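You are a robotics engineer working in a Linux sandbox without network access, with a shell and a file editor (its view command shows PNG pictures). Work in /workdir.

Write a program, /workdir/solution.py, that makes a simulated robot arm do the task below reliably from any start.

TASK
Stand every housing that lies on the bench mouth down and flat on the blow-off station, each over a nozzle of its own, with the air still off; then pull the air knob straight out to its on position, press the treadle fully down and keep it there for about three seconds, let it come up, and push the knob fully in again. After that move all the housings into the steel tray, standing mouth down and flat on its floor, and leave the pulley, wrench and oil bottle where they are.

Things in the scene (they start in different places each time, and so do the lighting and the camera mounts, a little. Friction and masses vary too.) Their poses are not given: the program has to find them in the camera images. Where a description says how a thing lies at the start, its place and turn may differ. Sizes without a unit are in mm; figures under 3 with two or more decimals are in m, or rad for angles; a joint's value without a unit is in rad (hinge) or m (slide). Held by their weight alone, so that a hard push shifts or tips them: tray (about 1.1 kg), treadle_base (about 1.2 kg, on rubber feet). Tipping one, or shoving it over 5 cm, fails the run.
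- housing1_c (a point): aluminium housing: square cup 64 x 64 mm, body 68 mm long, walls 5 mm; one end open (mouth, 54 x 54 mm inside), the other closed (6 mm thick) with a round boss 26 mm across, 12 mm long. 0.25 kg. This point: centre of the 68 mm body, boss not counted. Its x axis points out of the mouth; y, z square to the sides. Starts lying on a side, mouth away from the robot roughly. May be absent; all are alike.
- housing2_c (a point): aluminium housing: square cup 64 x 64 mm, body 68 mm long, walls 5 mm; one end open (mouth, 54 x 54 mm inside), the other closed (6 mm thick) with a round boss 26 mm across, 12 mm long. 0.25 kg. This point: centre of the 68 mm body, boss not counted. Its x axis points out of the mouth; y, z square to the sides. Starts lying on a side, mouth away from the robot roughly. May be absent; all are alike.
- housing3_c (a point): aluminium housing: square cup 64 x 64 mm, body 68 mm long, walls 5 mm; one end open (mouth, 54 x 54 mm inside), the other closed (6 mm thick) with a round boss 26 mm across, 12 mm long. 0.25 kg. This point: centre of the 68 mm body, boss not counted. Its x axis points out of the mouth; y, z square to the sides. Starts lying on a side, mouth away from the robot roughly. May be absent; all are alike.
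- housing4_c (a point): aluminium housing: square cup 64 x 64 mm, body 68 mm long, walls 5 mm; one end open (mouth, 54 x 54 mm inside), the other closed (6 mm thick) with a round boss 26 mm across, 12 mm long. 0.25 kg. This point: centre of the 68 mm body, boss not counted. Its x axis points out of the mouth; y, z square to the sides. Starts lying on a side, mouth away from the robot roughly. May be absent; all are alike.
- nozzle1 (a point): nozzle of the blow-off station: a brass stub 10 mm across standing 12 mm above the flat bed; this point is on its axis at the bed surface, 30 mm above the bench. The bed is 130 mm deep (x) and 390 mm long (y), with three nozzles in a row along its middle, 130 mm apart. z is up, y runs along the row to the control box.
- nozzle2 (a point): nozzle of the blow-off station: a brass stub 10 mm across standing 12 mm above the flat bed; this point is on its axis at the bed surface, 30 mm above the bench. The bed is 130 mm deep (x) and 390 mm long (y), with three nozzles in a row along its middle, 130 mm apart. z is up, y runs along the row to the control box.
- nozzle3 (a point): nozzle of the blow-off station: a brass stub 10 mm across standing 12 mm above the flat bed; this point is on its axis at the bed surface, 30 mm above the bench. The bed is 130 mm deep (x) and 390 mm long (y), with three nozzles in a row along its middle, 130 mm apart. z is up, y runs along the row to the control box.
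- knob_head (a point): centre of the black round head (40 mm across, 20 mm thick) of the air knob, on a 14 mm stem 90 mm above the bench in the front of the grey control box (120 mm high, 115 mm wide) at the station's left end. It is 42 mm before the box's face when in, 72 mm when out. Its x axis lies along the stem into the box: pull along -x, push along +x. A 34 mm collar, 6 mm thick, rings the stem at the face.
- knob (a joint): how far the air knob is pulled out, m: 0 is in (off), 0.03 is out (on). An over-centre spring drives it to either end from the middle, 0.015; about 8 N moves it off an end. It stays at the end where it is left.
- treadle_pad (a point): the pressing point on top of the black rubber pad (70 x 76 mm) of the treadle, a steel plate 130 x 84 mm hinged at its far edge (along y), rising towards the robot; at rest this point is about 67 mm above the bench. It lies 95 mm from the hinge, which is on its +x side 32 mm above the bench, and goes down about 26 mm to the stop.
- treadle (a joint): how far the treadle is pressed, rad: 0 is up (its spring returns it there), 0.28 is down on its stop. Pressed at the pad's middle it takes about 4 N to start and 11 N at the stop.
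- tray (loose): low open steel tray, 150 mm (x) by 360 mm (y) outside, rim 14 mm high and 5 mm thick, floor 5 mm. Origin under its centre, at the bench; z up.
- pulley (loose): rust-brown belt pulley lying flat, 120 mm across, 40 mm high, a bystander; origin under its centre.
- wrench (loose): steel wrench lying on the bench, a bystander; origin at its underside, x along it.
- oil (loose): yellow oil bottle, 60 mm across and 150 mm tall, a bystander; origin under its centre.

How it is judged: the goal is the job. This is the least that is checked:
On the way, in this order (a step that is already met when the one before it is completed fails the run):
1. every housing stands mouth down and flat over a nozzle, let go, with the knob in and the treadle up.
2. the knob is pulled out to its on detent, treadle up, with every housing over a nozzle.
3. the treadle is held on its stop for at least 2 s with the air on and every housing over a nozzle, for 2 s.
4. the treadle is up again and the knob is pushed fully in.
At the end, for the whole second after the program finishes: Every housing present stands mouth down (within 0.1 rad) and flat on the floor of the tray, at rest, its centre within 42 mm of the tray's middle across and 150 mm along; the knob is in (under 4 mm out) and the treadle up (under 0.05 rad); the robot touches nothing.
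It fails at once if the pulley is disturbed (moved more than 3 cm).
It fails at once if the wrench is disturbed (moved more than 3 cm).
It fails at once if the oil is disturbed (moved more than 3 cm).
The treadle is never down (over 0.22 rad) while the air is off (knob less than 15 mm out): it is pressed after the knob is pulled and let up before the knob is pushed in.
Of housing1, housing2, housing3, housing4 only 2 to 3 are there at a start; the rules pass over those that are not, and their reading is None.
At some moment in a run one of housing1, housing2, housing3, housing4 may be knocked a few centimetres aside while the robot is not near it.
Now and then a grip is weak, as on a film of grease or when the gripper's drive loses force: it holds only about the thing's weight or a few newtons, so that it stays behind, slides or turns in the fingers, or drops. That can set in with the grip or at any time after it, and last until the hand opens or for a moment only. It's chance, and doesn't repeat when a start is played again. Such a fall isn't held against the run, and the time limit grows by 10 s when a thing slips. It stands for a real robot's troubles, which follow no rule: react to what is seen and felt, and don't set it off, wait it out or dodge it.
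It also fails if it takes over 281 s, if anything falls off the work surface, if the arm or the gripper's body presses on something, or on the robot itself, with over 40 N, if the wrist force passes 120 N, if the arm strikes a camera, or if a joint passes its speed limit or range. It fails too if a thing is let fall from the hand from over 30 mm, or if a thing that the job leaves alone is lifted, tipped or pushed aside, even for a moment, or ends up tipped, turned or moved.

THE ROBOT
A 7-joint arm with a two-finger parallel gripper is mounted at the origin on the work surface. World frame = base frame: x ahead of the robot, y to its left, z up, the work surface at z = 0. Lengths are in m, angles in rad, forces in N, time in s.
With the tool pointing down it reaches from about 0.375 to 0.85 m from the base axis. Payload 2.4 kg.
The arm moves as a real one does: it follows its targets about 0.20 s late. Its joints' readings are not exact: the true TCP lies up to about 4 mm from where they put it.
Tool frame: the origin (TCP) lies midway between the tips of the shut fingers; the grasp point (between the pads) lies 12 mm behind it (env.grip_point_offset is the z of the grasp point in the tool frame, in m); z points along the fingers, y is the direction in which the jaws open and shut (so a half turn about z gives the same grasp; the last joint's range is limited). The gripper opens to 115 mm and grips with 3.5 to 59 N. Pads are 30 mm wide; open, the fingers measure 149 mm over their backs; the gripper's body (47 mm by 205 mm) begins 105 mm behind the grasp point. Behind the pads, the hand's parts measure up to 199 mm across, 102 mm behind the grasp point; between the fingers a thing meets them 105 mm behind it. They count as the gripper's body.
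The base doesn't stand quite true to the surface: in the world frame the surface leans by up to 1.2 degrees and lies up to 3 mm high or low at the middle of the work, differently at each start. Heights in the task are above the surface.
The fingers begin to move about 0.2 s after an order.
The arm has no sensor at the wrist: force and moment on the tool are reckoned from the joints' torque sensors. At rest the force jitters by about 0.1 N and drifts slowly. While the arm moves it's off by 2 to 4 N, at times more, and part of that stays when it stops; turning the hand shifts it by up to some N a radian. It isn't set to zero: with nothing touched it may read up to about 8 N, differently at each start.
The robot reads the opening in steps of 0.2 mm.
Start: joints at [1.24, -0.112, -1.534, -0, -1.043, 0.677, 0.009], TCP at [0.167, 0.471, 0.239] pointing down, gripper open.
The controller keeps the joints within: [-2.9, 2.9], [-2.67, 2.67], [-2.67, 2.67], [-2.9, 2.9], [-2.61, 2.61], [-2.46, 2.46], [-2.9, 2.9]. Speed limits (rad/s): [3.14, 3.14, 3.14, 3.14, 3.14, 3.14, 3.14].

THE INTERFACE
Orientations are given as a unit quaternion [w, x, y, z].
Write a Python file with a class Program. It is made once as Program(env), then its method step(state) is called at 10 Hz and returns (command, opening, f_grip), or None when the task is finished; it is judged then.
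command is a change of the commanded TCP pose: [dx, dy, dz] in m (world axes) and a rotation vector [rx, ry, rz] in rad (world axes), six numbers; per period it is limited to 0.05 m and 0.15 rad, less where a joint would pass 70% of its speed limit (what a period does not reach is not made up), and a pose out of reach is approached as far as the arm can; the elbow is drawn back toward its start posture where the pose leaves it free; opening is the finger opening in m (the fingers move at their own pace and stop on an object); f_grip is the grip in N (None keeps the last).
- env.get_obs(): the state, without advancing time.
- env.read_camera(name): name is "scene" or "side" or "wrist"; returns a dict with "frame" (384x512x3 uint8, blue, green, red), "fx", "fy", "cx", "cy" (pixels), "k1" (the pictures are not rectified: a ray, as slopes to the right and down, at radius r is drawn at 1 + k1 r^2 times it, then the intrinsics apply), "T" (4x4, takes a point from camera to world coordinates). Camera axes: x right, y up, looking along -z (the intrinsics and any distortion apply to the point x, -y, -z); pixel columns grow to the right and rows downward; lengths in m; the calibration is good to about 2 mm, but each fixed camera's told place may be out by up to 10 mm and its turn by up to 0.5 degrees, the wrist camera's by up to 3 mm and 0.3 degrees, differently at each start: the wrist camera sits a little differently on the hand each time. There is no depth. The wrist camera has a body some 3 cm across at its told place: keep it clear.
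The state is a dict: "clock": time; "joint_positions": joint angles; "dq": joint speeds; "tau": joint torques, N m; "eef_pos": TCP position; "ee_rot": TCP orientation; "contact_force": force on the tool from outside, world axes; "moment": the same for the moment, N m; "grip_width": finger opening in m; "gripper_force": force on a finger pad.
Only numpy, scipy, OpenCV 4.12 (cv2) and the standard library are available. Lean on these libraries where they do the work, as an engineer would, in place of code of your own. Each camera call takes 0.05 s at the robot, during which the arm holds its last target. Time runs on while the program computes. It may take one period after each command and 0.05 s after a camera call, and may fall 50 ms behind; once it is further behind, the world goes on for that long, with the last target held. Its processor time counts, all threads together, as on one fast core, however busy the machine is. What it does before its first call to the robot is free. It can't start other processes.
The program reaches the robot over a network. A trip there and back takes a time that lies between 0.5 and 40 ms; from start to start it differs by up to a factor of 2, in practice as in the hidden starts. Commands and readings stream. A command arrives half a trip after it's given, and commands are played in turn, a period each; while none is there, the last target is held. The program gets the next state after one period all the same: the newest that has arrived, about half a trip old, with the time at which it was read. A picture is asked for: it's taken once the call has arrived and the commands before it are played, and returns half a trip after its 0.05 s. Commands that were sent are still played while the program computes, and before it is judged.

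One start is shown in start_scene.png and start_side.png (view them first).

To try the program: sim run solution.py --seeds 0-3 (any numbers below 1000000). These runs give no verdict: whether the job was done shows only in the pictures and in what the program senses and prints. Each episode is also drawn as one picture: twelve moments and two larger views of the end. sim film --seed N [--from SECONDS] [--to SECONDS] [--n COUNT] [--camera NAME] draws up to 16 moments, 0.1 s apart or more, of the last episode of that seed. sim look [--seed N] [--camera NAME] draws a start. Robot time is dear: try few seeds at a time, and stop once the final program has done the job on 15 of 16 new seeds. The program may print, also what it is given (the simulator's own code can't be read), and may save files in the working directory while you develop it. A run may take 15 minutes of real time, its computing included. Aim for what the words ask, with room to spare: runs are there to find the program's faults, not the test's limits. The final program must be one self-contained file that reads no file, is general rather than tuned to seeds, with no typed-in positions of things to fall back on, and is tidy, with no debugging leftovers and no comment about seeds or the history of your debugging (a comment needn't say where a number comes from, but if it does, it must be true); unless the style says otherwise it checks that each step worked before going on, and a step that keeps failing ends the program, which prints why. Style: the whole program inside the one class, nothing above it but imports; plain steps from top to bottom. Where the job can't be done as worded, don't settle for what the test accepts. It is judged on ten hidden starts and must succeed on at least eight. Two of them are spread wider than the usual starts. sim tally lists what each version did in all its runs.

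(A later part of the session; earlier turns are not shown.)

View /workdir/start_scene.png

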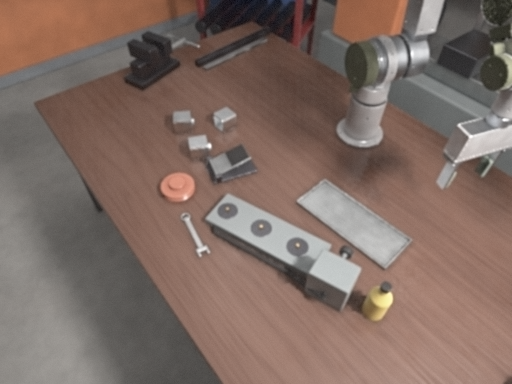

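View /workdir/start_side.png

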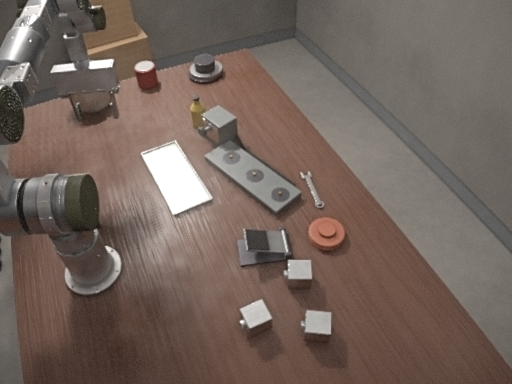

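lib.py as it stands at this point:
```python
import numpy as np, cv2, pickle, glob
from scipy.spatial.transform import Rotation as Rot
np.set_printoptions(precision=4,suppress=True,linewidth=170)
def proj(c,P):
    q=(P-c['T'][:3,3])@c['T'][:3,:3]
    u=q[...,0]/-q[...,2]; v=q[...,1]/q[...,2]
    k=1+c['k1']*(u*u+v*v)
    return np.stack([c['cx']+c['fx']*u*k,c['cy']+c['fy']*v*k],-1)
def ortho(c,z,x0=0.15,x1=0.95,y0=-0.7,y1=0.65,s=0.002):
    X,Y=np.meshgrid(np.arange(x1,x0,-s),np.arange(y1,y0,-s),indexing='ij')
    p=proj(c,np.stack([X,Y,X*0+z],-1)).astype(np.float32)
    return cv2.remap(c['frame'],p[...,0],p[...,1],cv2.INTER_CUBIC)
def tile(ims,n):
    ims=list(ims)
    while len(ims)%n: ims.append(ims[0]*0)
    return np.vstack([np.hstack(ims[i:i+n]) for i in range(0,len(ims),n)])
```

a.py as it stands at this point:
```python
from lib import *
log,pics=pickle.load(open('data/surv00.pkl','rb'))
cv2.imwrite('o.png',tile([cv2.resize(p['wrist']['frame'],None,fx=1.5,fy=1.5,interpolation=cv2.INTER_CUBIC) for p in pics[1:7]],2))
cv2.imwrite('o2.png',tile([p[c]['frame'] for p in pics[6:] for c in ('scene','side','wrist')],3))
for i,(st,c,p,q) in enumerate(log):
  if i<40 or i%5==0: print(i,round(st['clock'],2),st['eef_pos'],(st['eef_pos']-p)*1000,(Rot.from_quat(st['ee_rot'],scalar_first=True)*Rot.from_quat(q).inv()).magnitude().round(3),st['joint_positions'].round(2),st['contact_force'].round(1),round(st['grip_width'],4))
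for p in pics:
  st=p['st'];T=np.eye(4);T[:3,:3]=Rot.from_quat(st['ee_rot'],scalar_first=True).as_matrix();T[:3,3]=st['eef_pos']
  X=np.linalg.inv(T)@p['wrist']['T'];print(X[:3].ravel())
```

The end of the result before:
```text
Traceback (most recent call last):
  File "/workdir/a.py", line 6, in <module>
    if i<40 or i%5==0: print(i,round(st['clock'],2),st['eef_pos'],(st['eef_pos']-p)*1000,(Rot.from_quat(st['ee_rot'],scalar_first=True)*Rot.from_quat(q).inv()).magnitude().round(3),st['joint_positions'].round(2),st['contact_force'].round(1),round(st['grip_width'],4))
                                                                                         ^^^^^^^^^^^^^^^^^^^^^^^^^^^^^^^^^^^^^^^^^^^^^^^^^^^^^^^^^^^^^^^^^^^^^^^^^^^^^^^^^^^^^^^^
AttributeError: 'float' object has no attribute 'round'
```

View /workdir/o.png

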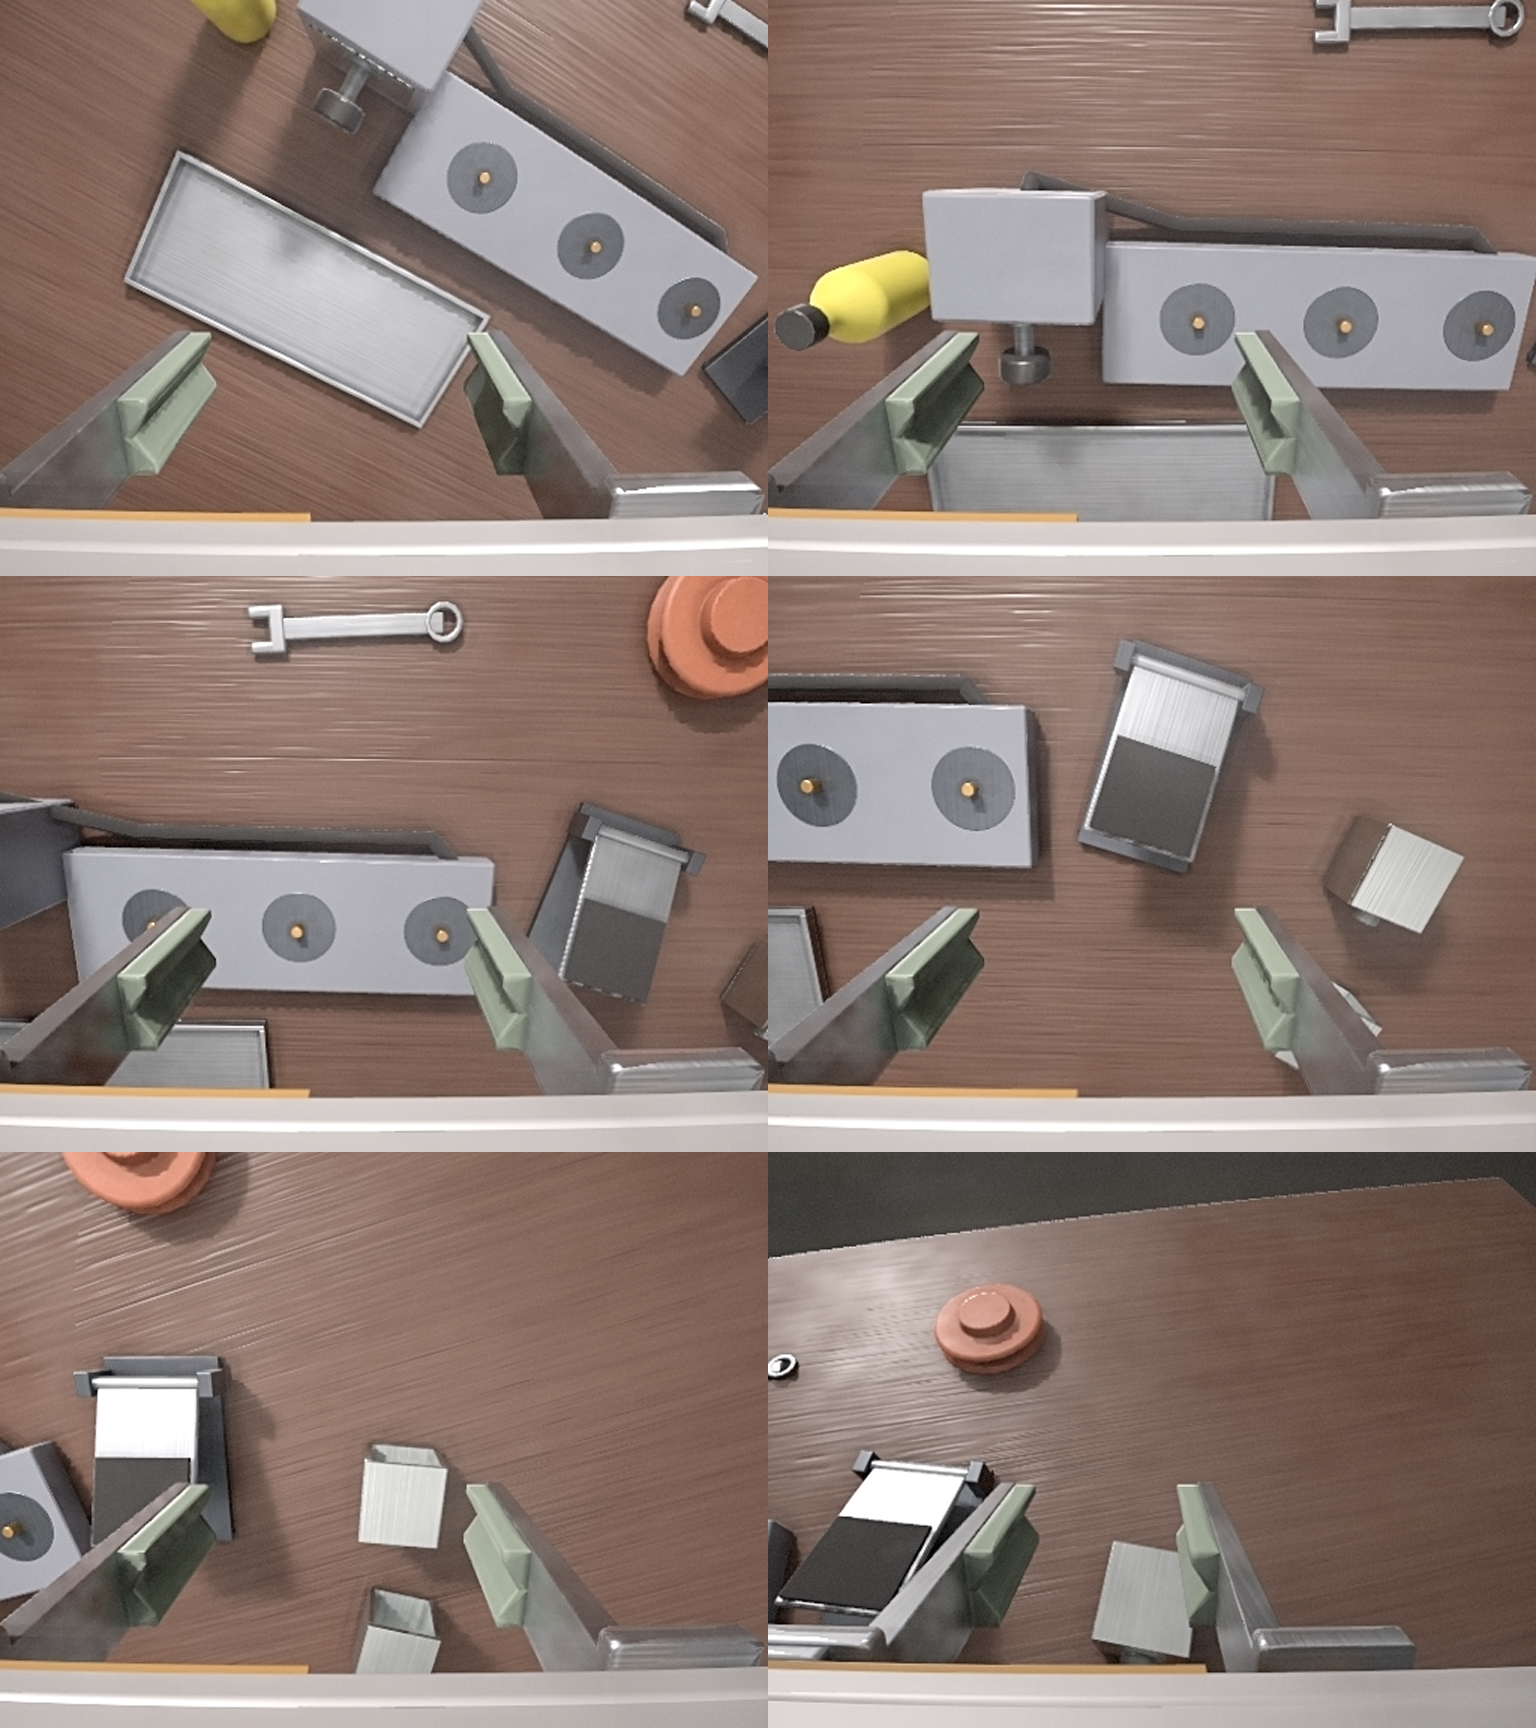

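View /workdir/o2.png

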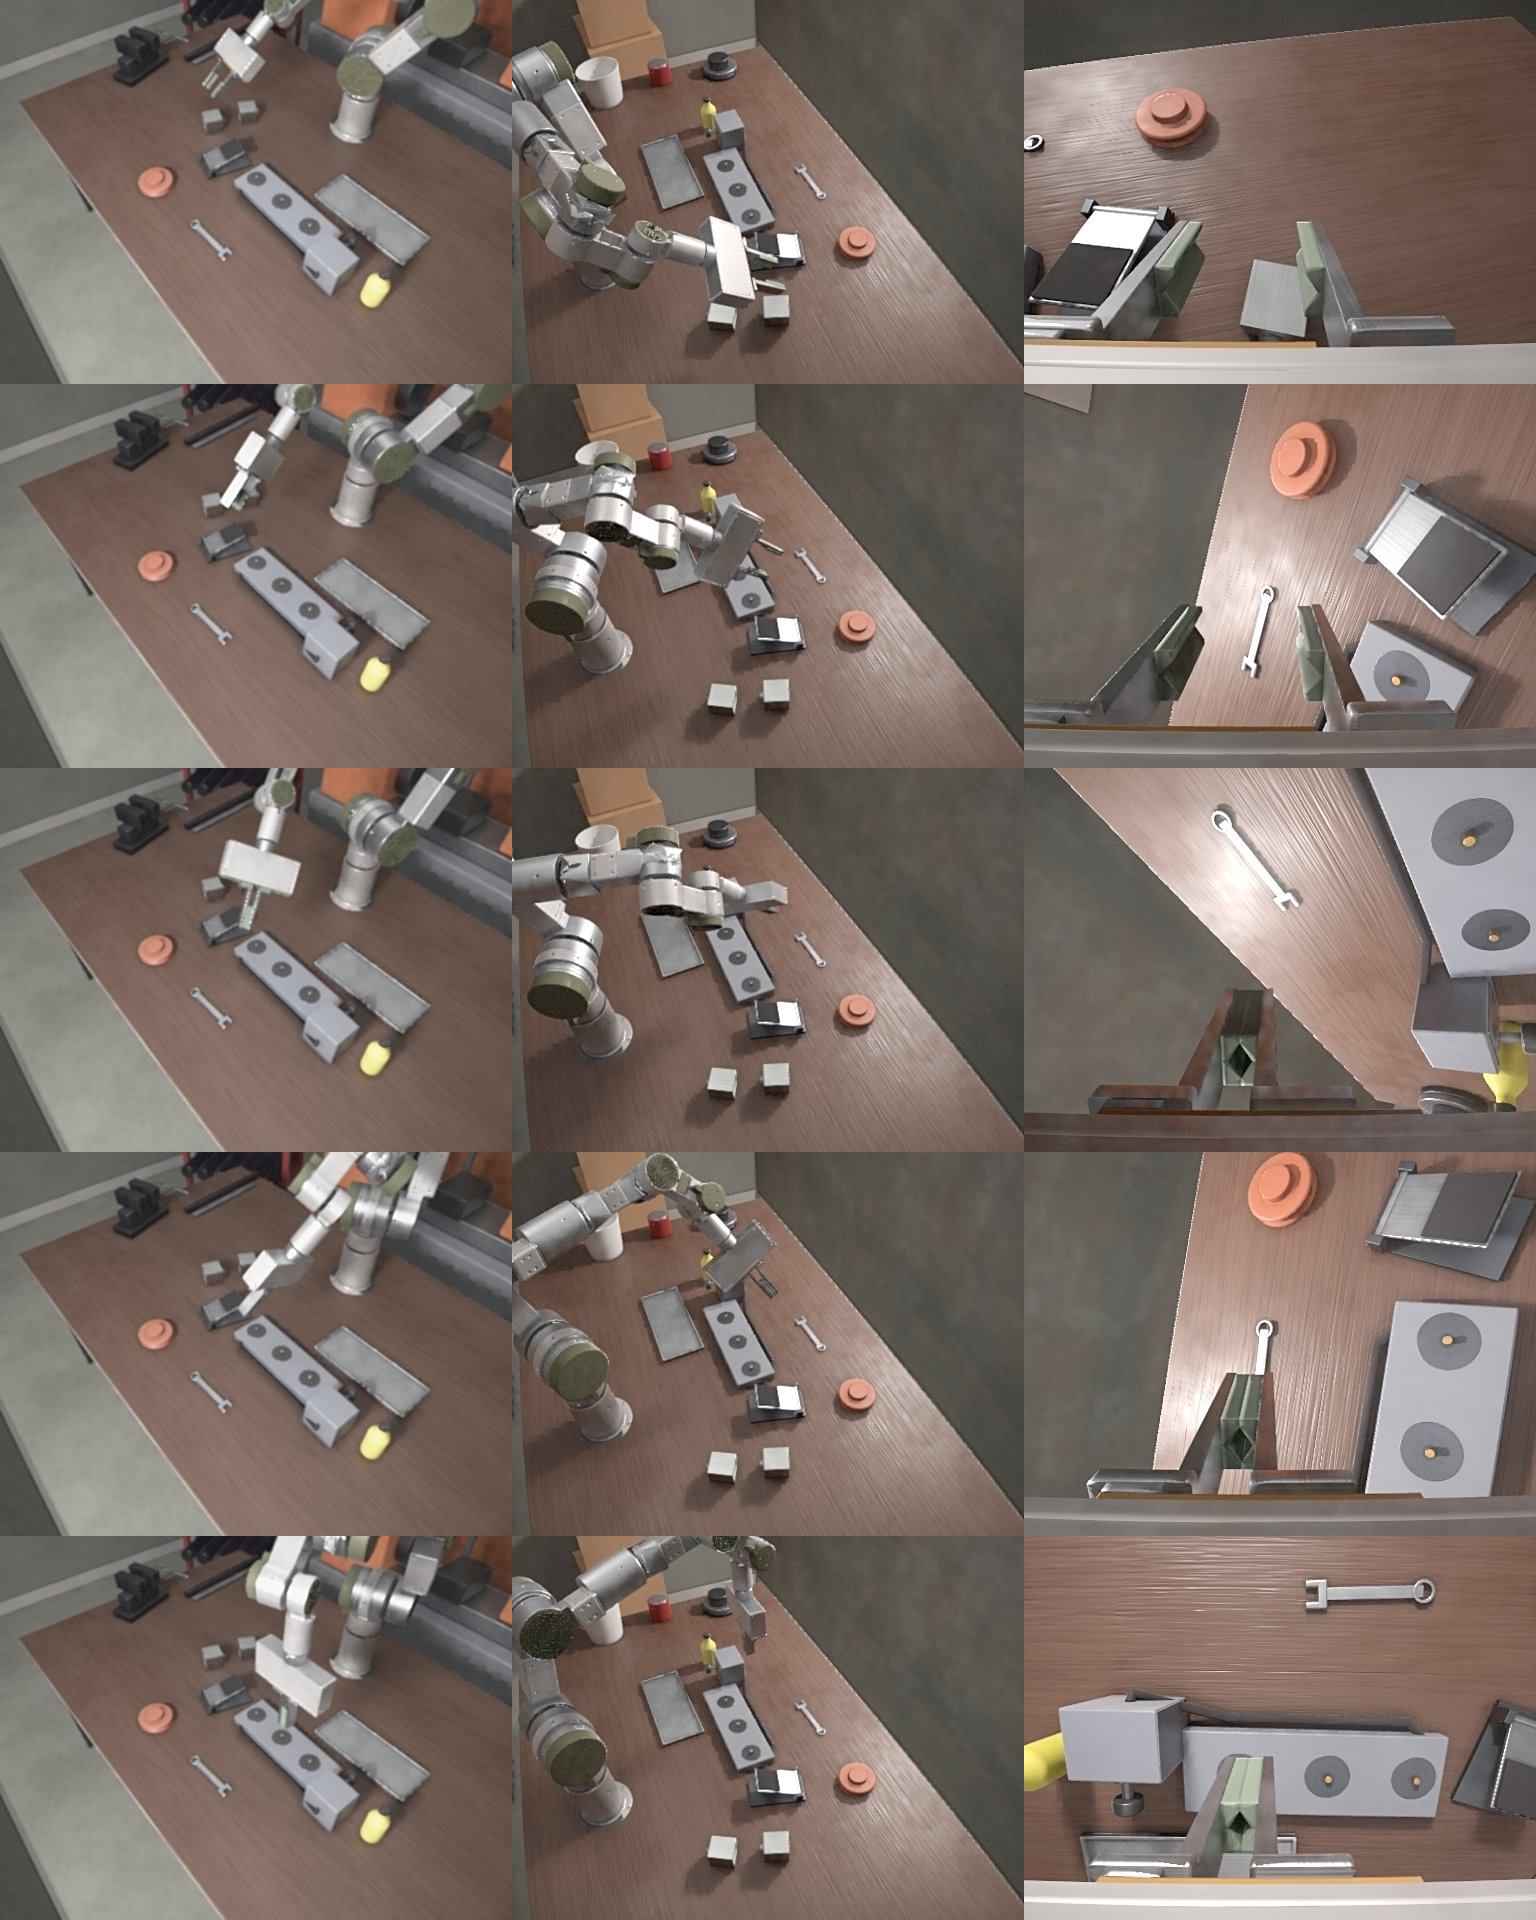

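```bash
cd /workdir; sed -i 's/.magnitude().round(3)/.magnitude().__round__(3)/' a.py; python3 a.py
```

```text
0 0.0 [0.1646 0.4657 0.23  ] [0. 0. 0.] 0.0 [ 1.24 -0.11 -1.54 -0.   -1.05  0.68  0.01] [-0.4 -2.5 -0.5] 0.1152
1 0.08 [0.1644 0.4652 0.2293] [-0.2217 -0.523  -0.7415] 0.002 [ 1.24 -0.11 -1.55  0.   -1.05  0.68  0.01] [-0.7 -2.7 -1.4] 0.1152
2 0.18 [0.1647 0.4658 0.2301] [0.0669 0.0508 0.0889] 0.0 [ 1.24 -0.11 -1.54 -0.   -1.05  0.68  0.01] [-0.5 -2.3 -0.6] 0.1152
3 0.28 [0.1645 0.4654 0.2295] [-0.1474 -0.3492 -0.5164] 0.001 [ 1.24 -0.11 -1.54  0.   -1.05  0.68  0.01] [-0.9 -2.  -1.4] 0.1151
4 0.38 [0.1646 0.4657 0.2299] [-0.0402 -0.0717 -0.1105] 0.0 [ 1.24 -0.11 -1.54  0.   -1.05  0.68  0.01] [-0.4 -1.9 -1.2] 0.1151
5 0.48 [0.1645 0.4655 0.2297] [-0.0638 -0.2459 -0.3535] 0.001 [ 1.24 -0.11 -1.54  0.   -1.05  0.68  0.01] [-0.5 -1.2 -0.8] 0.1151
6 0.58 [0.1646 0.4656 0.2298] [-0.0564 -0.1607 -0.2238] 0.001 [ 1.24 -0.11 -1.54  0.   -1.05  0.68  0.01] [-0.7 -1.6 -0.6] 0.1151
7 0.68 [0.1645 0.4656 0.2297] [-0.0641 -0.1798 -0.2722] 0.001 [ 1.24 -0.11 -1.54  0.   -1.05  0.68  0.01] [-0.2 -1.7 -0.6] 0.1151
8 0.78 [0.1645 0.4655 0.2297] [-0.0675 -0.1992 -0.2777] 0.001 [ 1.24 -0.11 -1.54  0.   -1.05  0.68  0.01] [-0.8 -1.7 -1.1] 0.1151
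9 0.88 [0.1646 0.4656 0.2298] [-0.0512 -0.1462 -0.2196] 0.001 [ 1.24 -0.11 -1.54  0.   -1.05  0.68  0.01] [-1.  -1.4 -1.1] 0.1151
10 0.98 [0.1645 0.4655 0.2297] [-0.0903 -0.2202 -0.3109] 0.001 [ 1.24 -0.11 -1.54  0.   -1.05  0.68  0.01] [-1.1 -1.2 -0.7] 0.1151
11 1.08 [0.1646 0.4656 0.2298] [-0.0475 -0.1348 -0.2079] 0.0 [ 1.24 -0.11 -1.54  0.   -1.05  0.68  0.01] [-1.  -1.4 -0.5] 0.1151
12 1.18 [0.1645 0.4655 0.2297] [-0.0855 -0.2339 -0.3229] 0.001 [ 1.24 -0.11 -1.54  0.   -1.05  0.68  0.01] [-0.9 -1.3 -0.5] 0.1151
13 1.28 [0.1646 0.4656 0.2298] [-0.0438 -0.133  -0.2058] 0.0 [ 1.24 -0.11 -1.54  0.   -1.05  0.68  0.01] [-0.9 -1.3 -0.3] 0.1151
14 1.38 [0.1645 0.4655 0.2297] [-0.0803 -0.224  -0.3191] 0.001 [ 1.24 -0.11 -1.54  0.   -1.05  0.68  0.01] [-0.9 -1.4 -0.1] 0.1151
15 1.48 [0.1646 0.4656 0.2298] [-3.6283  2.789  -0.8452] 0.012 [ 1.24 -0.11 -1.54  0.   -1.05  0.68  0.01] [-0.9 -1.5  0.2] 0.1151
16 1.82 [0.1645 0.4656 0.2297] [-13.747   10.499   -3.2724] 0.047 [ 1.24 -0.11 -1.54  0.   -1.05  0.68  0.01] [-1.  -1.5  0. ] 0.1151
17 1.93 [0.1646 0.4656 0.2298] [-29.0632  22.3452  -6.81  ] 0.098 [ 1.24 -0.11 -1.54  0.   -1.05  0.68  0.01] [-1.6 -1.1  0.1] 0.1151
18 2.02 [0.1693 0.4641 0.2321] [-43.9261  35.8418  -9.0604] 0.149 [ 1.23 -0.11 -1.55  0.   -1.05  0.68  0.01] [-1.  -0.8 -0.7] 0.1151
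19 2.12 [0.1795 0.4595 0.2382] [-56.1508  48.5758  -8.1336] 0.194 [ 1.21 -0.12 -1.54  0.   -1.05  0.68  0.02] [-2.1 -2.  -1.5] 0.1151
20 2.23 [0.1952 0.4507 0.2452] [-64.7011  58.4059  -6.7738] 0.228 [ 1.17 -0.14 -1.54 -0.   -1.06  0.68  0.04] [-0.4 -0.5 -1. ] 0.1151
21 2.33 [0.2141 0.4382 0.2509] [-70.5732  64.9582  -6.8823] 0.251 [ 1.13 -0.16 -1.55 -0.   -1.06  0.68  0.05] [-2.7 -0.9 -1.4] 0.1151
22 2.42 [0.2357 0.4224 0.2557] [-73.1574  67.7745  -7.7328] 0.262 [ 1.07 -0.17 -1.55 -0.   -1.07  0.68  0.07] [-2.2 -0.5 -0.6] 0.1151
23 2.52 [0.2592 0.4045 0.2609] [-72.1971  67.0644  -7.8069] 0.26 [ 1.01 -0.18 -1.55 -0.   -1.08  0.68  0.09] [-2.6 -1.1 -0.8] 0.1151
24 2.62 [0.2821 0.3843 0.2638] [-68.7915  61.8845  -9.4087] 0.244 [ 0.95 -0.19 -1.55 -0.   -1.08  0.69  0.11] [-2.3 -1.  -1.4] 0.1151
25 2.73 [0.3056 0.3658 0.2688] [-60.6471  55.2415  -8.0158] 0.216 [ 0.89 -0.19 -1.54 -0.   -1.08  0.69  0.12] [-3.3 -1.5 -2.4] 0.1151
26 2.83 [0.3278 0.3485 0.2754] [-48.5598  45.7119  -3.7858] 0.175 [ 0.83 -0.19 -1.53 -0.   -1.08  0.7   0.14] [-2.4 -1.9 -1.5] 0.1151
27 2.92 [0.3472 0.333  0.2818] [-32.8145  33.0369   1.7502] 0.122 [ 0.78 -0.18 -1.51 -0.   -1.08  0.71  0.16] [-3.6 -2.5 -1.4] 0.1151
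28 3.02 [0.3617 0.3196 0.2848] [-18.3062  19.6374   4.8294] 0.07 [ 0.74 -0.18 -1.5  -0.   -1.08  0.72  0.17] [-2.2 -2.2  0.6] 0.1151
29 3.12 [0.3721 0.311  0.2872] [-7.8905 11.0011  7.1863] 0.036 [ 0.71 -0.17 -1.49 -0.   -1.08  0.72  0.18] [-2.9 -1.9 -1.1] 0.1151
30 3.23 [0.3781 0.3074 0.2884] [-1.9012  7.3802  8.3566] 0.023 [ 0.7  -0.17 -1.48 -0.   -1.08  0.72  0.18] [-2.6 -1.8 -0.6] 0.1151
31 3.33 [0.3802 0.3061 0.2885] [0.2191 6.0578 8.4677] 0.019 [ 0.69 -0.16 -1.48 -0.   -1.08  0.73  0.19] [-3.6 -1.9 -0.8] 0.1151
32 3.42 [0.3811 0.3058 0.2886] [1.1375 5.7943 8.5613] 0.019 [ 0.69 -0.16 -1.48 -0.   -1.08  0.73  0.19] [-4.1 -1.4 -0.7] 0.1151
33 3.52 [0.3816 0.3057 0.2886] [1.5889 5.7326 8.6225] 0.019 [ 0.69 -0.16 -1.48 -0.   -1.08  0.73  0.19] [-3.6 -1.3 -0.8] 0.1151
34 3.62 [0.3819 0.3057 0.2887] [1.859  5.6662 8.6547] 0.019 [ 0.69 -0.16 -1.48 -0.   -1.08  0.73  0.19] [-3.5 -1.2 -1.1] 0.1151
35 3.73 [0.382  0.3056 0.2887] [2.0461 5.5905 8.6702] 0.019 [ 0.69 -0.16 -1.48 -0.   -1.08  0.73  0.19] [-3.6 -1.1 -1.3] 0.1151
36 3.83 [0.3822 0.3055 0.2887] [-3.6456  5.5297 10.7483] 0.026 [ 0.69 -0.16 -1.48 -0.   -1.08  0.73  0.19] [-3.7 -0.8 -1.7] 0.1151
37 4.01 [0.3823 0.3054 0.2887] [-19.1378   5.4445  16.277 ] 0.065 [ 0.69 -0.16 -1.48 -0.   -1.08  0.73  0.19] [-4.  -0.8 -1.5] 0.1151
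38 4.11 [0.3839 0.3056 0.2886] [-40.14     5.5933  24.1723] 0.125 [ 0.69 -0.16 -1.48 -0.   -1.07  0.73  0.19] [-3.7 -0.4 -2.2] 0.1151
39 4.21 [0.3907 0.306  0.2869] [-60.1604   6.008   31.8816] 0.184 [ 0.68 -0.14 -1.47 -0.   -1.07  0.73  0.2 ] [-4.6 -2.4 -1.8] 0.1151
40 4.31 [0.4046 0.3064 0.2818] [-74.5571   6.3981  36.7878] 0.226 [ 0.66 -0.11 -1.45 -0.   -1.05  0.73  0.23] [-4.6 -1.4 -1.1] 0.1151
45 4.81 [0.5216 0.3071 0.2358] [-28.4483   7.056   15.7928] 0.088 [ 0.54  0.17 -1.28 -0.   -0.92  0.77  0.46] [-3.7 -1.1  0.1] 0.1151
50 5.31 [0.5514 0.3064 0.2294] [1.3867 6.4269 9.4424] 0.019 [ 0.52  0.23 -1.22 -0.01 -0.89  0.78  0.52] [-5.2 -0.6  0.4] 0.1151
55 5.89 [0.5525 0.305  0.2288] [-2.1798 44.0478  8.7897] 0.019 [ 0.52  0.23 -1.22 -0.01 -0.89  0.78  0.52] [-6.2 -0.2  0.7] 0.1151
60 6.39 [0.565  0.2154 0.2298] [ -7.2393 100.5771   9.7636] 0.021 [ 0.38  0.16 -1.3  -0.01 -0.92  0.75  0.38] [-7.  -0.4  0.2] 0.1151
65 6.89 [0.5807 0.0783 0.2302] [ 0.7188 28.2847 10.1704] 0.022 [ 0.15  0.1  -1.35 -0.01 -0.94  0.73  0.15] [-4.8 -1.3 -1.3] 0.1151
70 7.39 [0.5821 0.0565 0.2288] [2.0816 6.5322 8.8128] 0.019 [ 0.11  0.1  -1.36 -0.   -0.94  0.73  0.11] [-4.9 -2.1 -0.4] 0.1151
75 7.97 [0.5813 0.0548 0.2283] [25.0742 41.3038 11.948 ] 0.019 [ 0.1   0.1  -1.36 -0.   -0.94  0.72  0.1 ] [-3.6 -2.3  0.3] 0.1151
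80 8.47 [ 0.5298 -0.0273  0.222 ] [56.0256 86.1932 18.3453] 0.021 [-0.04 -0.05 -1.51  0.   -1.    0.66 -0.04] [-5.8 -0.7 -0. ] 0.1151
85 8.97 [ 0.4593 -0.1345  0.2119] [ 9.283 15.508 11.874] 0.022 [-0.28 -0.19 -1.66  0.   -1.06  0.6  -0.28] [-6.3 -1.7 -2. ] 0.1151
90 9.47 [ 0.4524 -0.1437  0.2088] [2.398  6.3189 8.8047] 0.019 [-0.3  -0.2  -1.67  0.01 -1.06  0.6  -0.3 ] [-4.4 -1.8 -0.5] 0.1151
95 10.05 [ 0.4518 -0.151   0.2082] [-15.8295  69.4284   8.1707] 0.096 [-0.32 -0.19 -1.66  0.01 -1.06  0.6  -0.31] [-5.1 -0.4 -0.4] 0.1151
100 10.55 [ 0.4826 -0.2662  0.2074] [-16.0054  78.2385   7.4096] 0.11 [-0.5   0.02 -1.48  0.01 -0.97  0.66 -0.32] [-6.3 -0.3 -1.8] 0.1151
105 11.05 [ 0.5009 -0.3419  0.2075] [0.9426 8.0514 7.4544] 0.017 [-0.6   0.17 -1.33  0.01 -0.91  0.72 -0.3 ] [-4.8  0.5 -1.6] 0.1151
110 11.55 [ 0.5022 -0.3438  0.2088] [3.3703 6.1507 9.2344] 0.002 [-0.6   0.17 -1.32  0.01 -0.9   0.73 -0.3 ] [-4.9 -0.2 -1.9] 0.1151
115 12.13 [ 0.4953 -0.3458  0.2057] [23.6626  4.1833 17.0358] 0.288 [-0.65  0.02 -1.5   0.06 -0.9   0.58 -0.37] [-4.7 -1.6 -0.9] 0.0874
120 12.63 [ 0.4621 -0.3429  0.1952] [12.0848  7.1292 15.2339] 0.157 [-1.   -0.47 -2.07  0.49 -0.92  0.21 -0.9 ] [-7.5  0.9 -0.9] 0.0641
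125 13.13 [ 0.4517 -0.3461  0.1907] [ 1.6769  3.9408 10.6514] 0.016 [-1.19 -0.6  -2.26  0.73 -0.93  0.17 -1.21] [-6.9 -1.3 -3.1] 0.0641
130 13.88 [ 0.4521 -0.3444  0.1893] [-2.162  -5.1323  6.2722] 0.056 [-1.2  -0.6  -2.27  0.74 -0.94  0.16 -1.22] [-6.9 -1.1 -2.7] 0.0641
135 14.38 [ 0.4666 -0.3084  0.1985] [-24.0252 -60.0431 -10.0001] 0.292 [-1.11 -0.66 -2.27  0.69 -0.99  0.11 -0.92] [-9.2 -1.6 -5.1] 0.0641
140 14.88 [ 0.5079 -0.2004  0.2232] [-26.459  -61.3569 -15.8273] 0.31 [-0.8  -0.76 -2.24  0.53 -1.1  -0.02 -0.07] [-8.3  2.  -5.2] 0.0641
145 15.38 [ 0.5431 -0.1082  0.2482] [-6.9251 -8.2036 -1.8129] 0.072 [-0.47 -0.77 -2.19  0.36 -1.13 -0.11  0.69] [-7.   2.  -4.4] 0.0641
150 15.88 [ 0.5513 -0.0944  0.2573] [1.2988 5.5786 7.2541] 0.018 [-0.4  -0.78 -2.19  0.31 -1.11 -0.1   0.84] [-9.8  3.5 -6.6] 0.0641
155 16.62 [ 0.5523 -0.0936  0.2591] [ -5.9385 -11.3246   9.145 ] 0.121 [-0.4  -0.79 -2.19  0.31 -1.08 -0.07  0.85] [-9.7  3.  -4.2] 0.0641
160 17.12 [ 0.5697 -0.0541  0.2564] [-22.7608 -45.0443   6.4276] 0.338 [-0.34 -0.68 -2.11  0.33 -1.05 -0.01  1.12] [-8.2  3.8 -4. ] 0.0116
165 17.62 [0.6046 0.0201 0.255 ] [-14.4151 -27.7092   4.9948] 0.223 [-0.31 -0.5  -2.01  0.49 -1.01  0.08  1.5 ] [-7.4  5.2 -2.7] 0.0005
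170 18.12 [0.6212 0.054  0.2575] [1.1696 4.0147 7.546 ] 0.024 [-0.31 -0.44 -1.99  0.59 -0.98  0.11  1.64] [-6.9  4.1 -1.5] 0.0005
175 18.62 [0.6233 0.0553 0.2596] [3.286  5.2731 9.6466] 0.014 [-0.31 -0.44 -1.99  0.59 -0.96  0.12  1.65] [-7.4  3.5 -1.1] 0.0005
180 19.37 [0.6197 0.057  0.2569] [-0.3408  6.9765  6.8968] 0.273 [-0.21 -0.44 -1.96  0.45 -0.94  0.13  1.72] [-4.3  4.5 -2.4] 0.0005
185 19.87 [0.6172 0.0582 0.2536] [-2.7909  8.175   3.6193] 0.298 [ 0.18 -0.35 -1.83 -0.11 -0.94  0.2   1.95] [-6.7  2.7 -3.9] 0.0005
190 20.37 [0.6207 0.0607 0.2555] [ 0.7176 10.6778  5.4661] 0.035 [ 0.45 -0.24 -1.79 -0.49 -0.94  0.31  2.05] [-7.9  4.8 -5.6] 0.0005
195 20.87 [0.6213 0.0552 0.2584] [1.2507 5.1622 8.3916] 0.019 [ 0.47 -0.23 -1.78 -0.53 -0.94  0.33  2.06] [-7.1  3.  -3.8] 0.0005
200 21.61 [0.6225 0.0573 0.259 ] [ 4.2337 -5.7713  8.9973] 0.131 [ 0.47 -0.23 -1.78 -0.53 -0.93  0.34  2.04] [-6.5  2.1 -2.9] 0.0005
205 22.11 [0.617  0.0829 0.2576] [  4.3077 -21.8841   7.6421] 0.307 [ 0.43 -0.22 -1.73 -0.39 -0.93  0.35  1.7 ] [-7.5  2.7 -2.9] 0.0005
210 22.61 [0.6103 0.1283 0.257 ] [  4.2876 -26.5888   6.9793] 0.348 [ 0.34 -0.11 -1.57 -0.17 -0.92  0.46  1.11] [-8.9  1.9 -2. ] 0.0005
215 23.11 [0.6049 0.1751 0.2562] [  3.8708 -17.2571   6.2195] 0.243 [ 0.32  0.09 -1.33 -0.05 -0.92  0.66  0.61] [-6.9 -0.6 -0.4] 0.0005
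220 23.61 [0.6023 0.2005 0.2552] [2.3194 0.5197 5.1911] 0.038 [ 0.34  0.24 -1.16 -0.01 -0.91  0.81  0.36] [-4.5 -1.2 -1.2] 0.0005
225 24.11 [0.6021 0.2055 0.2588] [2.0612 5.4825 8.7696] 0.019 [ 0.34  0.25 -1.15 -0.01 -0.9   0.83  0.34] [-4.2 -2.3 -2. ] 0.0005
[-0.0012 -0.963  -0.2696 -0.0844 -1.      0.001   0.001  -0.015  -0.0007  0.2696 -0.963  -0.1927]
[-0.0013 -0.963  -0.2696 -0.0843 -1.      0.0011  0.001  -0.0149 -0.0007  0.2696 -0.963  -0.1927]
[-0.0013 -0.963  -0.2696 -0.0843 -1.      0.0011  0.001  -0.0149 -0.0006  0.2696 -0.963  -0.1927]
[-0.0013 -0.963  -0.2696 -0.0844 -1.      0.0011  0.001  -0.0149 -0.0007  0.2696 -0.963  -0.1927]
[-0.0013 -0.963  -0.2696 -0.0844 -1.      0.0011  0.001  -0.0149 -0.0007  0.2696 -0.963  -0.1927]
[-0.0013 -0.963  -0.2696 -0.0844 -1.      0.0011  0.001  -0.0149 -0.0007  0.2696 -0.963  -0.1927]
[-0.0013 -0.963  -0.2696 -0.0844 -1.      0.0011  0.001  -0.015  -0.0007  0.2696 -0.963  -0.1927]
[-0.0013 -0.963  -0.2696 -0.0844 -1.      0.0011  0.0009 -0.0148 -0.0005  0.2696 -0.963  -0.1928]
[-0.0012 -0.963  -0.2695 -0.0844 -1.      0.0009  0.0013 -0.0149 -0.001   0.2695 -0.963  -0.1926]
[-0.0012 -0.963  -0.2695 -0.0844 -1.      0.0009  0.0013 -0.0151 -0.001   0.2695 -0.963  -0.1927]
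[-0.0012 -0.963  -0.2696 -0.0844 -1.      0.001   0.001  -0.015  -0.0007  0.2696 -0.963  -0.1927]
```

```bash
cd /workdir; cat > kin.py <<'E'
from lib import *
from scipy.optimize import least_squares
log,pics=pickle.load(open('data/surv00.pkl','rb'))
Q=np.array([l[0]['joint_positions'] for l in log])[::2];P=np.array([l[0]['eef_pos'] for l in log])[::2];R=Rot.from_quat([l[0]['ee_rot'] for l in log],scalar_first=True)[::2]
import itertools
A={'z':[0,0,1],'Z':[0,0,-1],'y':[0,1,0],'Y':[0,-1,0],'x':[1,0,0],'X':[-1,0,0]}
res=[]
for s in itertools.product('z','yY','yY','zZxX','yY','yYxX','zZxX'):
    M=Rot.identity(len(Q))
    for i,a in enumerate(s): M=M*Rot.from_rotvec(Q[:,i:i+1]*A[a])
    D=M.inv()*R; res.append(((D*D.mean().inv()).magnitude().mean(),s,D.mean().as_rotvec()))
res.sort(key=lambda r:r[0]);print(res[:3])
s=res[0][1];M=Rot.identity(len(Q));B=[]
for i,a in enumerate(s): M=M*Rot.from_rotvec(Q[:,i:i+1]*A[a]);B.append(M.as_matrix())
B=np.concatenate(B,2).reshape(-1,21)
x,r,rk,_=np.linalg.lstsq(B,P.ravel(),rcond=1e-6);print(x.reshape(7,3),np.abs(B@x-P.ravel()).max(),rk)
E
python3 kin.py
```

```text
[(np.float64(2.347336898593996e-16), ('z', 'y', 'Y', 'z', 'Y', 'y', 'z'), array([ 0., -0., -0.])), (np.float64(0.1662984673898227), ('z', 'Y', 'y', 'Z', 'Y', 'y', 'Z'), array([-0.0019,  2.9797,  0.1009])), (np.float64(0.19266571107313876), ('z', 'Y', 'y', 'Z', 'y', 'y', 'X'), array([ 0.0193, -1.4541,  0.0199]))]
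[[-0.      0.0041  0.3222]
 [ 0.      0.0041  0.3241]
 [-0.      0.0041  0.2287]
 [-0.     -0.0056  0.2287]
 [ 0.     -0.0056  0.1338]
 [ 0.     -0.0056  0.1847]
 [-0.      0.      0.1847]] 1.3877787807814457e-15 15
```

```bash
cd /workdir; cat > ik.py <<'E'
from lib import *
AX=np.array([[0,0,1],[0,1,0],[0,-1,0],[0,0,1],[0,-1,0],[0,1,0],[0,0,1.]])
L=np.array([[0,.0041,.3222],[0,.0041,.3241],[0,.0041,.2287],[0,-.0056,.2287],[0,-.0056,.1338],[0,-.0056,.1847],[0,0,.1847]])
q0=np.array([1.24,-0.112,-1.534,0,-1.043,0.677,0.009])
def fk(q):
    M=np.eye(3);p=np.zeros(3);ps=[];ax=[]
    for i in range(7):
        ps.append(p);ax.append(M@AX[i]);M=M@cv2.Rodrigues(AX[i]*q[i])[0];p=p+M@L[i]
    ps=np.array(ps);ax=np.array(ax)
    return p,M,np.vstack([np.cross(ax,p-ps).T,ax.T]),ps
def ori(yaw,tilt=0,roll=0): return Rot.from_euler('ZYZ',[yaw,np.pi-tilt,roll]).as_matrix()
def ik(p,R,q,W=np.array([0,1,1,1,1,1,1.]),n=40):
    q=q.copy()
    for i in range(n):
        a,M,J,_=fk(q);e=np.r_[p-a,cv2.Rodrigues(R@M.T)[0].ravel()];Ji=np.linalg.pinv(J)
        d=Ji@e+0.5*(np.eye(7)-Ji@J)@(W*(q0-q));q+=d*min(1,.3/np.abs(d).max())
    return q,np.abs(e).max()
if __name__=='__main__':
    log,pics=pickle.load(open('data/surv00.pkl','rb'))
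    for pc in pics[1:]:
        st=pc['st'];q=st['joint_positions'];J=fk(q)[2];n=np.linalg.svd(J)[2][-1];print(q.round(2),n.round(2),round(n@(q-q0),3))
    W=np.ones(7)
    def t(r,az,z,off,tilt,roll=0):
        p=np.array([r*np.cos(az),r*np.sin(az),z]);q=q0.copy();q[0]=az
        for u in np.linspace(0,1,6): q,e=ik(p,ori(az+off*u,tilt*u,roll*u),q,W,12)
        q,e=ik(p,ori(az+off,tilt,roll),q,W);ps=fk(q)[3]
        print(r,az,z,off,tilt,roll,q.round(2),round(e,3),'wr',np.hypot(*ps[5,:2]).round(2),ps[5,2].round(2),np.hypot(*ps[4,:2]).round(2),ps[4,2].round(2))
    for r in (.42,.48,.6,.78):
        for off in (0,.5,1.):
            for tilt in (.6,.78): t(r,-.55,.025,off,tilt)
    for r in (.62,.72):
        for off in (0,.25,.5,.8):
            for tilt in (.78,.9): t(r,.2,.065,off,tilt,3.14)
    for r in (.35,.42,.55,.7,.8):
        for z in (.03,.25,.35): t(r,0,z,0,0)
E
python3 ik.py
```

```text
[ 0.69 -0.16 -1.48 -0.   -1.08  0.73  0.19] [ 0.    0.22  0.32 -0.   -0.7  -0.6  -0.  ] 0.0
[ 0.52  0.23 -1.22 -0.01 -0.89  0.78  0.52] [ 0.    0.19  0.35 -0.   -0.72 -0.57 -0.  ] 0.001
[ 0.1   0.1  -1.36 -0.   -0.94  0.73  0.1 ] [-0.   -0.2  -0.33  0.    0.71  0.58  0.  ] 0.001
[-0.31 -0.2  -1.67  0.01 -1.06  0.6  -0.3 ] [ 0.   -0.22 -0.3  -0.    0.69  0.62  0.  ] -0.002
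[-0.6   0.17 -1.32  0.01 -0.9   0.73 -0.3 ] [ 0.   -0.19 -0.33 -0.    0.72  0.58 -0.  ] 0.0
[-1.2  -0.6  -2.27  0.74 -0.94  0.16 -1.22] [ 0.12 -0.27 -0.23 -0.05  0.67  0.62  0.13] -0.423
[-0.4  -0.79 -2.19  0.31 -1.09 -0.08  0.84] [ 0.06 -0.3  -0.26 -0.05  0.64  0.65  0.08] -0.198
[-0.31 -0.45 -2.    0.59 -0.95  0.13  1.65] [ 0.08 -0.23 -0.25 -0.03  0.69  0.63  0.06] -0.132
[ 0.48 -0.23 -1.78 -0.53 -0.93  0.34  2.06] [-0.06 -0.21 -0.27  0.01  0.7   0.62 -0.02] -0.047
[ 0.34  0.25 -1.15 -0.01 -0.9   0.83  0.34] [ 0.    0.2   0.36 -0.   -0.72 -0.56 -0.  ] 0.024
0.42 -0.55 0.025 0 0.6 0 [-0.51 -0.99 -2.65 -0.03 -1.28 -0.39  0.05] 0.0 wr 0.21 0.33 0.18 0.46
0.42 -0.55 0.025 0 0.78 0 [-0.27 -1.09 -2.8  -0.31 -1.53 -0.84  0.44] 0.0 wr 0.16 0.29 0.17 0.41
0.42 -0.55 0.025 0.5 0.6 0 [-1.16 -0.99 -2.7   0.57 -0.9   0.31 -1.26] 0.0 wr 0.26 0.33 0.18 0.43
0.42 -0.55 0.025 0.5 0.78 0 [-1.49 -1.1  -2.84  0.79 -1.03  0.33 -1.61] 0.0 wr 0.23 0.29 0.16 0.39
0.42 -0.55 0.025 1.0 0.6 0 [-1.21 -0.42 -2.38  0.62 -0.73  0.57 -1.87] 0.0 wr 0.36 0.33 0.29 0.44
0.42 -0.55 0.025 1.0 0.78 0 [-1.38 -0.32 -2.41  0.77 -0.67  0.7  -2.12] 0.0 wr 0.36 0.29 0.29 0.4
0.48 -0.55 0.025 0 0.6 0 [-0.52 -0.76 -2.56 -0.02 -0.97 -0.23  0.04] 0.0 wr 0.27 0.33 0.22 0.45
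0.48 -0.55 0.025 0 0.78 0 [-0.46 -0.85 -2.68 -0.12 -1.16 -0.63  0.17] 0.0 wr 0.22 0.29 0.2 0.42
0.48 -0.55 0.025 0.5 0.6 0 [-1.   -0.7  -2.58  0.59 -0.59  0.38 -1.22] 0.0 wr 0.31 0.33 0.23 0.43
0.48 -0.55 0.025 0.5 0.78 0 [-1.14 -0.91 -2.81  0.83 -0.38  0.62 -1.48] 0.0 wr 0.28 0.29 0.18 0.37
0.48 -0.55 0.025 1.0 0.6 0 [-1.12 -0.22 -2.23  0.65 -0.68  0.53 -1.83] 0.0 wr 0.41 0.33 0.34 0.44
0.48 -0.55 0.025 1.0 0.78 0 [-1.27 -0.14 -2.26  0.81 -0.64  0.64 -2.07] 0.0 wr 0.41 0.29 0.34 0.4
0.6 -0.55 0.025 0 0.6 0 [-0.54 -0.28 -2.27 -0.02 -0.66 -0.11  0.03] 0.0 wr 0.39 0.33 0.33 0.45
0.6 -0.55 0.025 0 0.78 0 [-0.52 -0.39 -2.46 -0.07 -0.61 -0.31  0.08] 0.0 wr 0.34 0.29 0.28 0.41
0.6 -0.55 0.025 0.5 0.6 0 [-0.87 -0.19 -2.22  0.63 -0.49  0.29 -1.2 ] 0.0 wr 0.43 0.33 0.35 0.43
0.6 -0.55 0.025 0.5 0.78 0 [-0.97 -0.25 -2.4   0.99 -0.31  0.42 -1.6 ] 0.0 wr 0.4 0.29 0.3 0.38
0.6 -0.55 0.025 1.0 0.6 0 [-0.99  0.13 -1.9   0.67 -0.66  0.47 -1.74] 0.0 wr 0.52 0.33 0.45 0.44
0.6 -0.55 0.025 1.0 0.78 0 [-1.11  0.18 -1.94  0.86 -0.63  0.55 -1.98] 0.0 wr 0.51 0.29 0.45 0.4
0.78 -0.55 0.025 0 0.6 0 [-0.54  0.25 -1.76 -0.01 -0.52  0.01  0.02] 0.0 wr 0.57 0.33 0.49 0.44
0.78 -0.55 0.025 0 0.78 0 [-0.54  0.18 -1.95 -0.04 -0.43 -0.2   0.05] 0.0 wr 0.52 0.29 0.45 0.4
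0.78 -0.55 0.025 0.5 0.6 0 [-0.77  0.34 -1.66  0.58 -0.51  0.24 -1.07] 0.0 wr 0.61 0.33 0.52 0.43
0.78 -0.55 0.025 0.5 0.78 0 [-0.86  0.3  -1.83  0.97 -0.42  0.24 -1.5 ] 0.0 wr 0.57 0.29 0.48 0.39
0.78 -0.55 0.025 1.0 0.6 0 [-0.87  0.59 -1.33  0.64 -0.62  0.53 -1.57] 0.0 wr 0.69 0.33 0.61 0.43
0.78 -0.55 0.025 1.0 0.78 0 [-0.97  0.62 -1.39  0.86 -0.62  0.54 -1.79] 0.0 wr 0.68 0.29 0.6 0.39
0.62 0.2 0.065 0 0.78 3.14 [ 0.22 -0.43 -2.41 -0.04 -0.58 -0.19  3.19] 0.0 wr 0.36 0.33 0.29 0.44
0.62 0.2 0.065 0 0.9 3.14 [-0.16 -0.28 -2.44  1.2  -1.08 -0.78  1.73] 0.0 wr 0.33 0.3 0.29 0.37
0.62 0.2 0.065 0.25 0.78 3.14 [-0.15 -0.32 -2.32  0.78 -0.78 -0.18  2.  ] 0.0 wr 0.38 0.33 0.31 0.44
0.62 0.2 0.065 0.25 0.9 3.14 [-0.25 -0.38 -2.48  1.14 -0.69 -0.11  1.59] 0.0 wr 0.35 0.3 0.27 0.39
0.62 0.2 0.065 0.5 0.78 3.14 [-0.28 -0.19 -2.23  0.91 -0.72  0.12  1.61] 0.0 wr 0.41 0.33 0.34 0.43
0.62 0.2 0.065 0.5 0.9 3.14 [-0.38 -0.19 -2.33  1.13 -0.7   0.17  1.34] 0.0 wr 0.39 0.3 0.32 0.39
0.62 0.2 0.065 0.8 0.78 3.14 [-0.35  0.03 -2.02  0.89 -0.74  0.35  1.36] 0.0 wr 0.48 0.33 0.41 0.43
0.62 0.2 0.065 0.8 0.9 3.14 [-0.44  0.08 -2.06  1.03 -0.75  0.39  1.17] 0.0 wr 0.47 0.3 0.41 0.4
0.72 0.2 0.065 0 0.78 3.14 [ 0.21 -0.07 -2.12 -0.03 -0.49 -0.17  3.18] 0.0 wr 0.46 0.33 0.38 0.44
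0.72 0.2 0.065 0 0.9 3.14 [-0.07  0.03 -2.18  1.36 -0.97 -0.75  1.61] 0.0 wr 0.43 0.3 0.37 0.37
0.72 0.2 0.065 0.25 0.78 3.14 [-0.04 -0.02 -2.07  0.76 -0.56 -0.06  2.08] 0.0 wr 0.47 0.33 0.4 0.43
0.72 0.2 0.065 0.25 0.9 3.14 [-0.11 -0.05 -2.21  1.23 -0.49 -0.04  1.57] 0.0 wr 0.45 0.3 0.36 0.39
0.72 0.2 0.065 0.5 0.78 3.14 [-0.17  0.09 -1.97  0.91 -0.58  0.17  1.69] 0.0 wr 0.51 0.33 0.43 0.43
0.72 0.2 0.065 0.5 0.9 3.14 [-0.24  0.09 -2.06  1.18 -0.57  0.18  1.38] 0.0 wr 0.49 0.3 0.41 0.39
0.72 0.2 0.065 0.8 0.78 3.14 [-0.25  0.28 -1.75  0.89 -0.64  0.39  1.44] 0.0 wr 0.57 0.33 0.5 0.43
0.72 0.2 0.065 0.8 0.9 3.14 [-0.31  0.31 -1.8   1.05 -0.65  0.41  1.26] 0.0 wr 0.56 0.3 0.49 0.39
0.35 0 0.03 0 0 0 [ 0.01 -0.44 -2.2   0.   -1.08  0.3   0.01] 0.0 wr 0.35 0.4 0.31 0.53
0.35 0 0.25 0 0 0 [ 0.01 -0.53 -1.82  0.   -1.25  0.6   0.01] 0.0 wr 0.35 0.62 0.27 0.73
0.35 0 0.35 0 0 0 [ 0.01 -0.48 -1.58  0.   -1.28  0.76  0.01] 0.0 wr 0.35 0.72 0.26 0.82
0.42 0 0.03 0 0 0 [ 0.01 -0.21 -2.04  0.   -0.97  0.35  0.01] 0.0 wr 0.42 0.4 0.37 0.53
0.42 0 0.25 0 0 0 [ 0.01 -0.33 -1.69  0.   -1.15  0.64  0.01] 0.0 wr 0.42 0.62 0.34 0.73
0.42 0 0.35 0 0 0 [ 0.01 -0.3  -1.46  0.   -1.18  0.8   0.01] 0.0 wr 0.42 0.72 0.32 0.81
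0.55 0 0.03 0 0 0 [ 0.01  0.16 -1.69  0.   -0.84  0.46  0.01] 0.0 wr 0.55 0.4 0.49 0.52
0.55 0 0.25 0 0 0 [ 0.01  0.02 -1.39  0.   -0.99  0.74  0.01] 0.0 wr 0.55 0.62 0.46 0.72
0.55 0 0.35 0 0 0 [ 0.01  0.04 -1.18 -0.   -1.01  0.91  0.01] 0.0 wr 0.55 0.72 0.44 0.8
0.7 0 0.03 0 0 0 [ 0.01  0.56 -1.21 -0.   -0.72  0.65  0.01] 0.0 wr 0.7 0.4 0.62 0.51
0.7 0 0.25 0 0 0 [ 0.01  0.45 -0.94 -0.   -0.79  0.96  0.01] 0.0 wr 0.7 0.62 0.59 0.7
0.7 0 0.35 0 0 0 [ 0.01  0.47 -0.74 -0.   -0.75  1.18  0.01] 0.0 wr 0.7 0.72 0.58 0.77
0.8 0 0.03 0 0 0 [ 0.01  0.85 -0.83 -0.   -0.6   0.86  0.01] 0.0 wr 0.8 0.4 0.7 0.49
0.8 0 0.25 0 0 0 [ 0.01  0.78 -0.54 -0.   -0.56  1.25  0.01] 0.0 wr 0.8 0.62 0.67 0.66
0.8 0 0.35 0 0 0 [ 0.01  0.87 -0.29 -0.   -0.38  1.6   0.01] 0.0 wr 0.8 0.72 0.67 0.72
```

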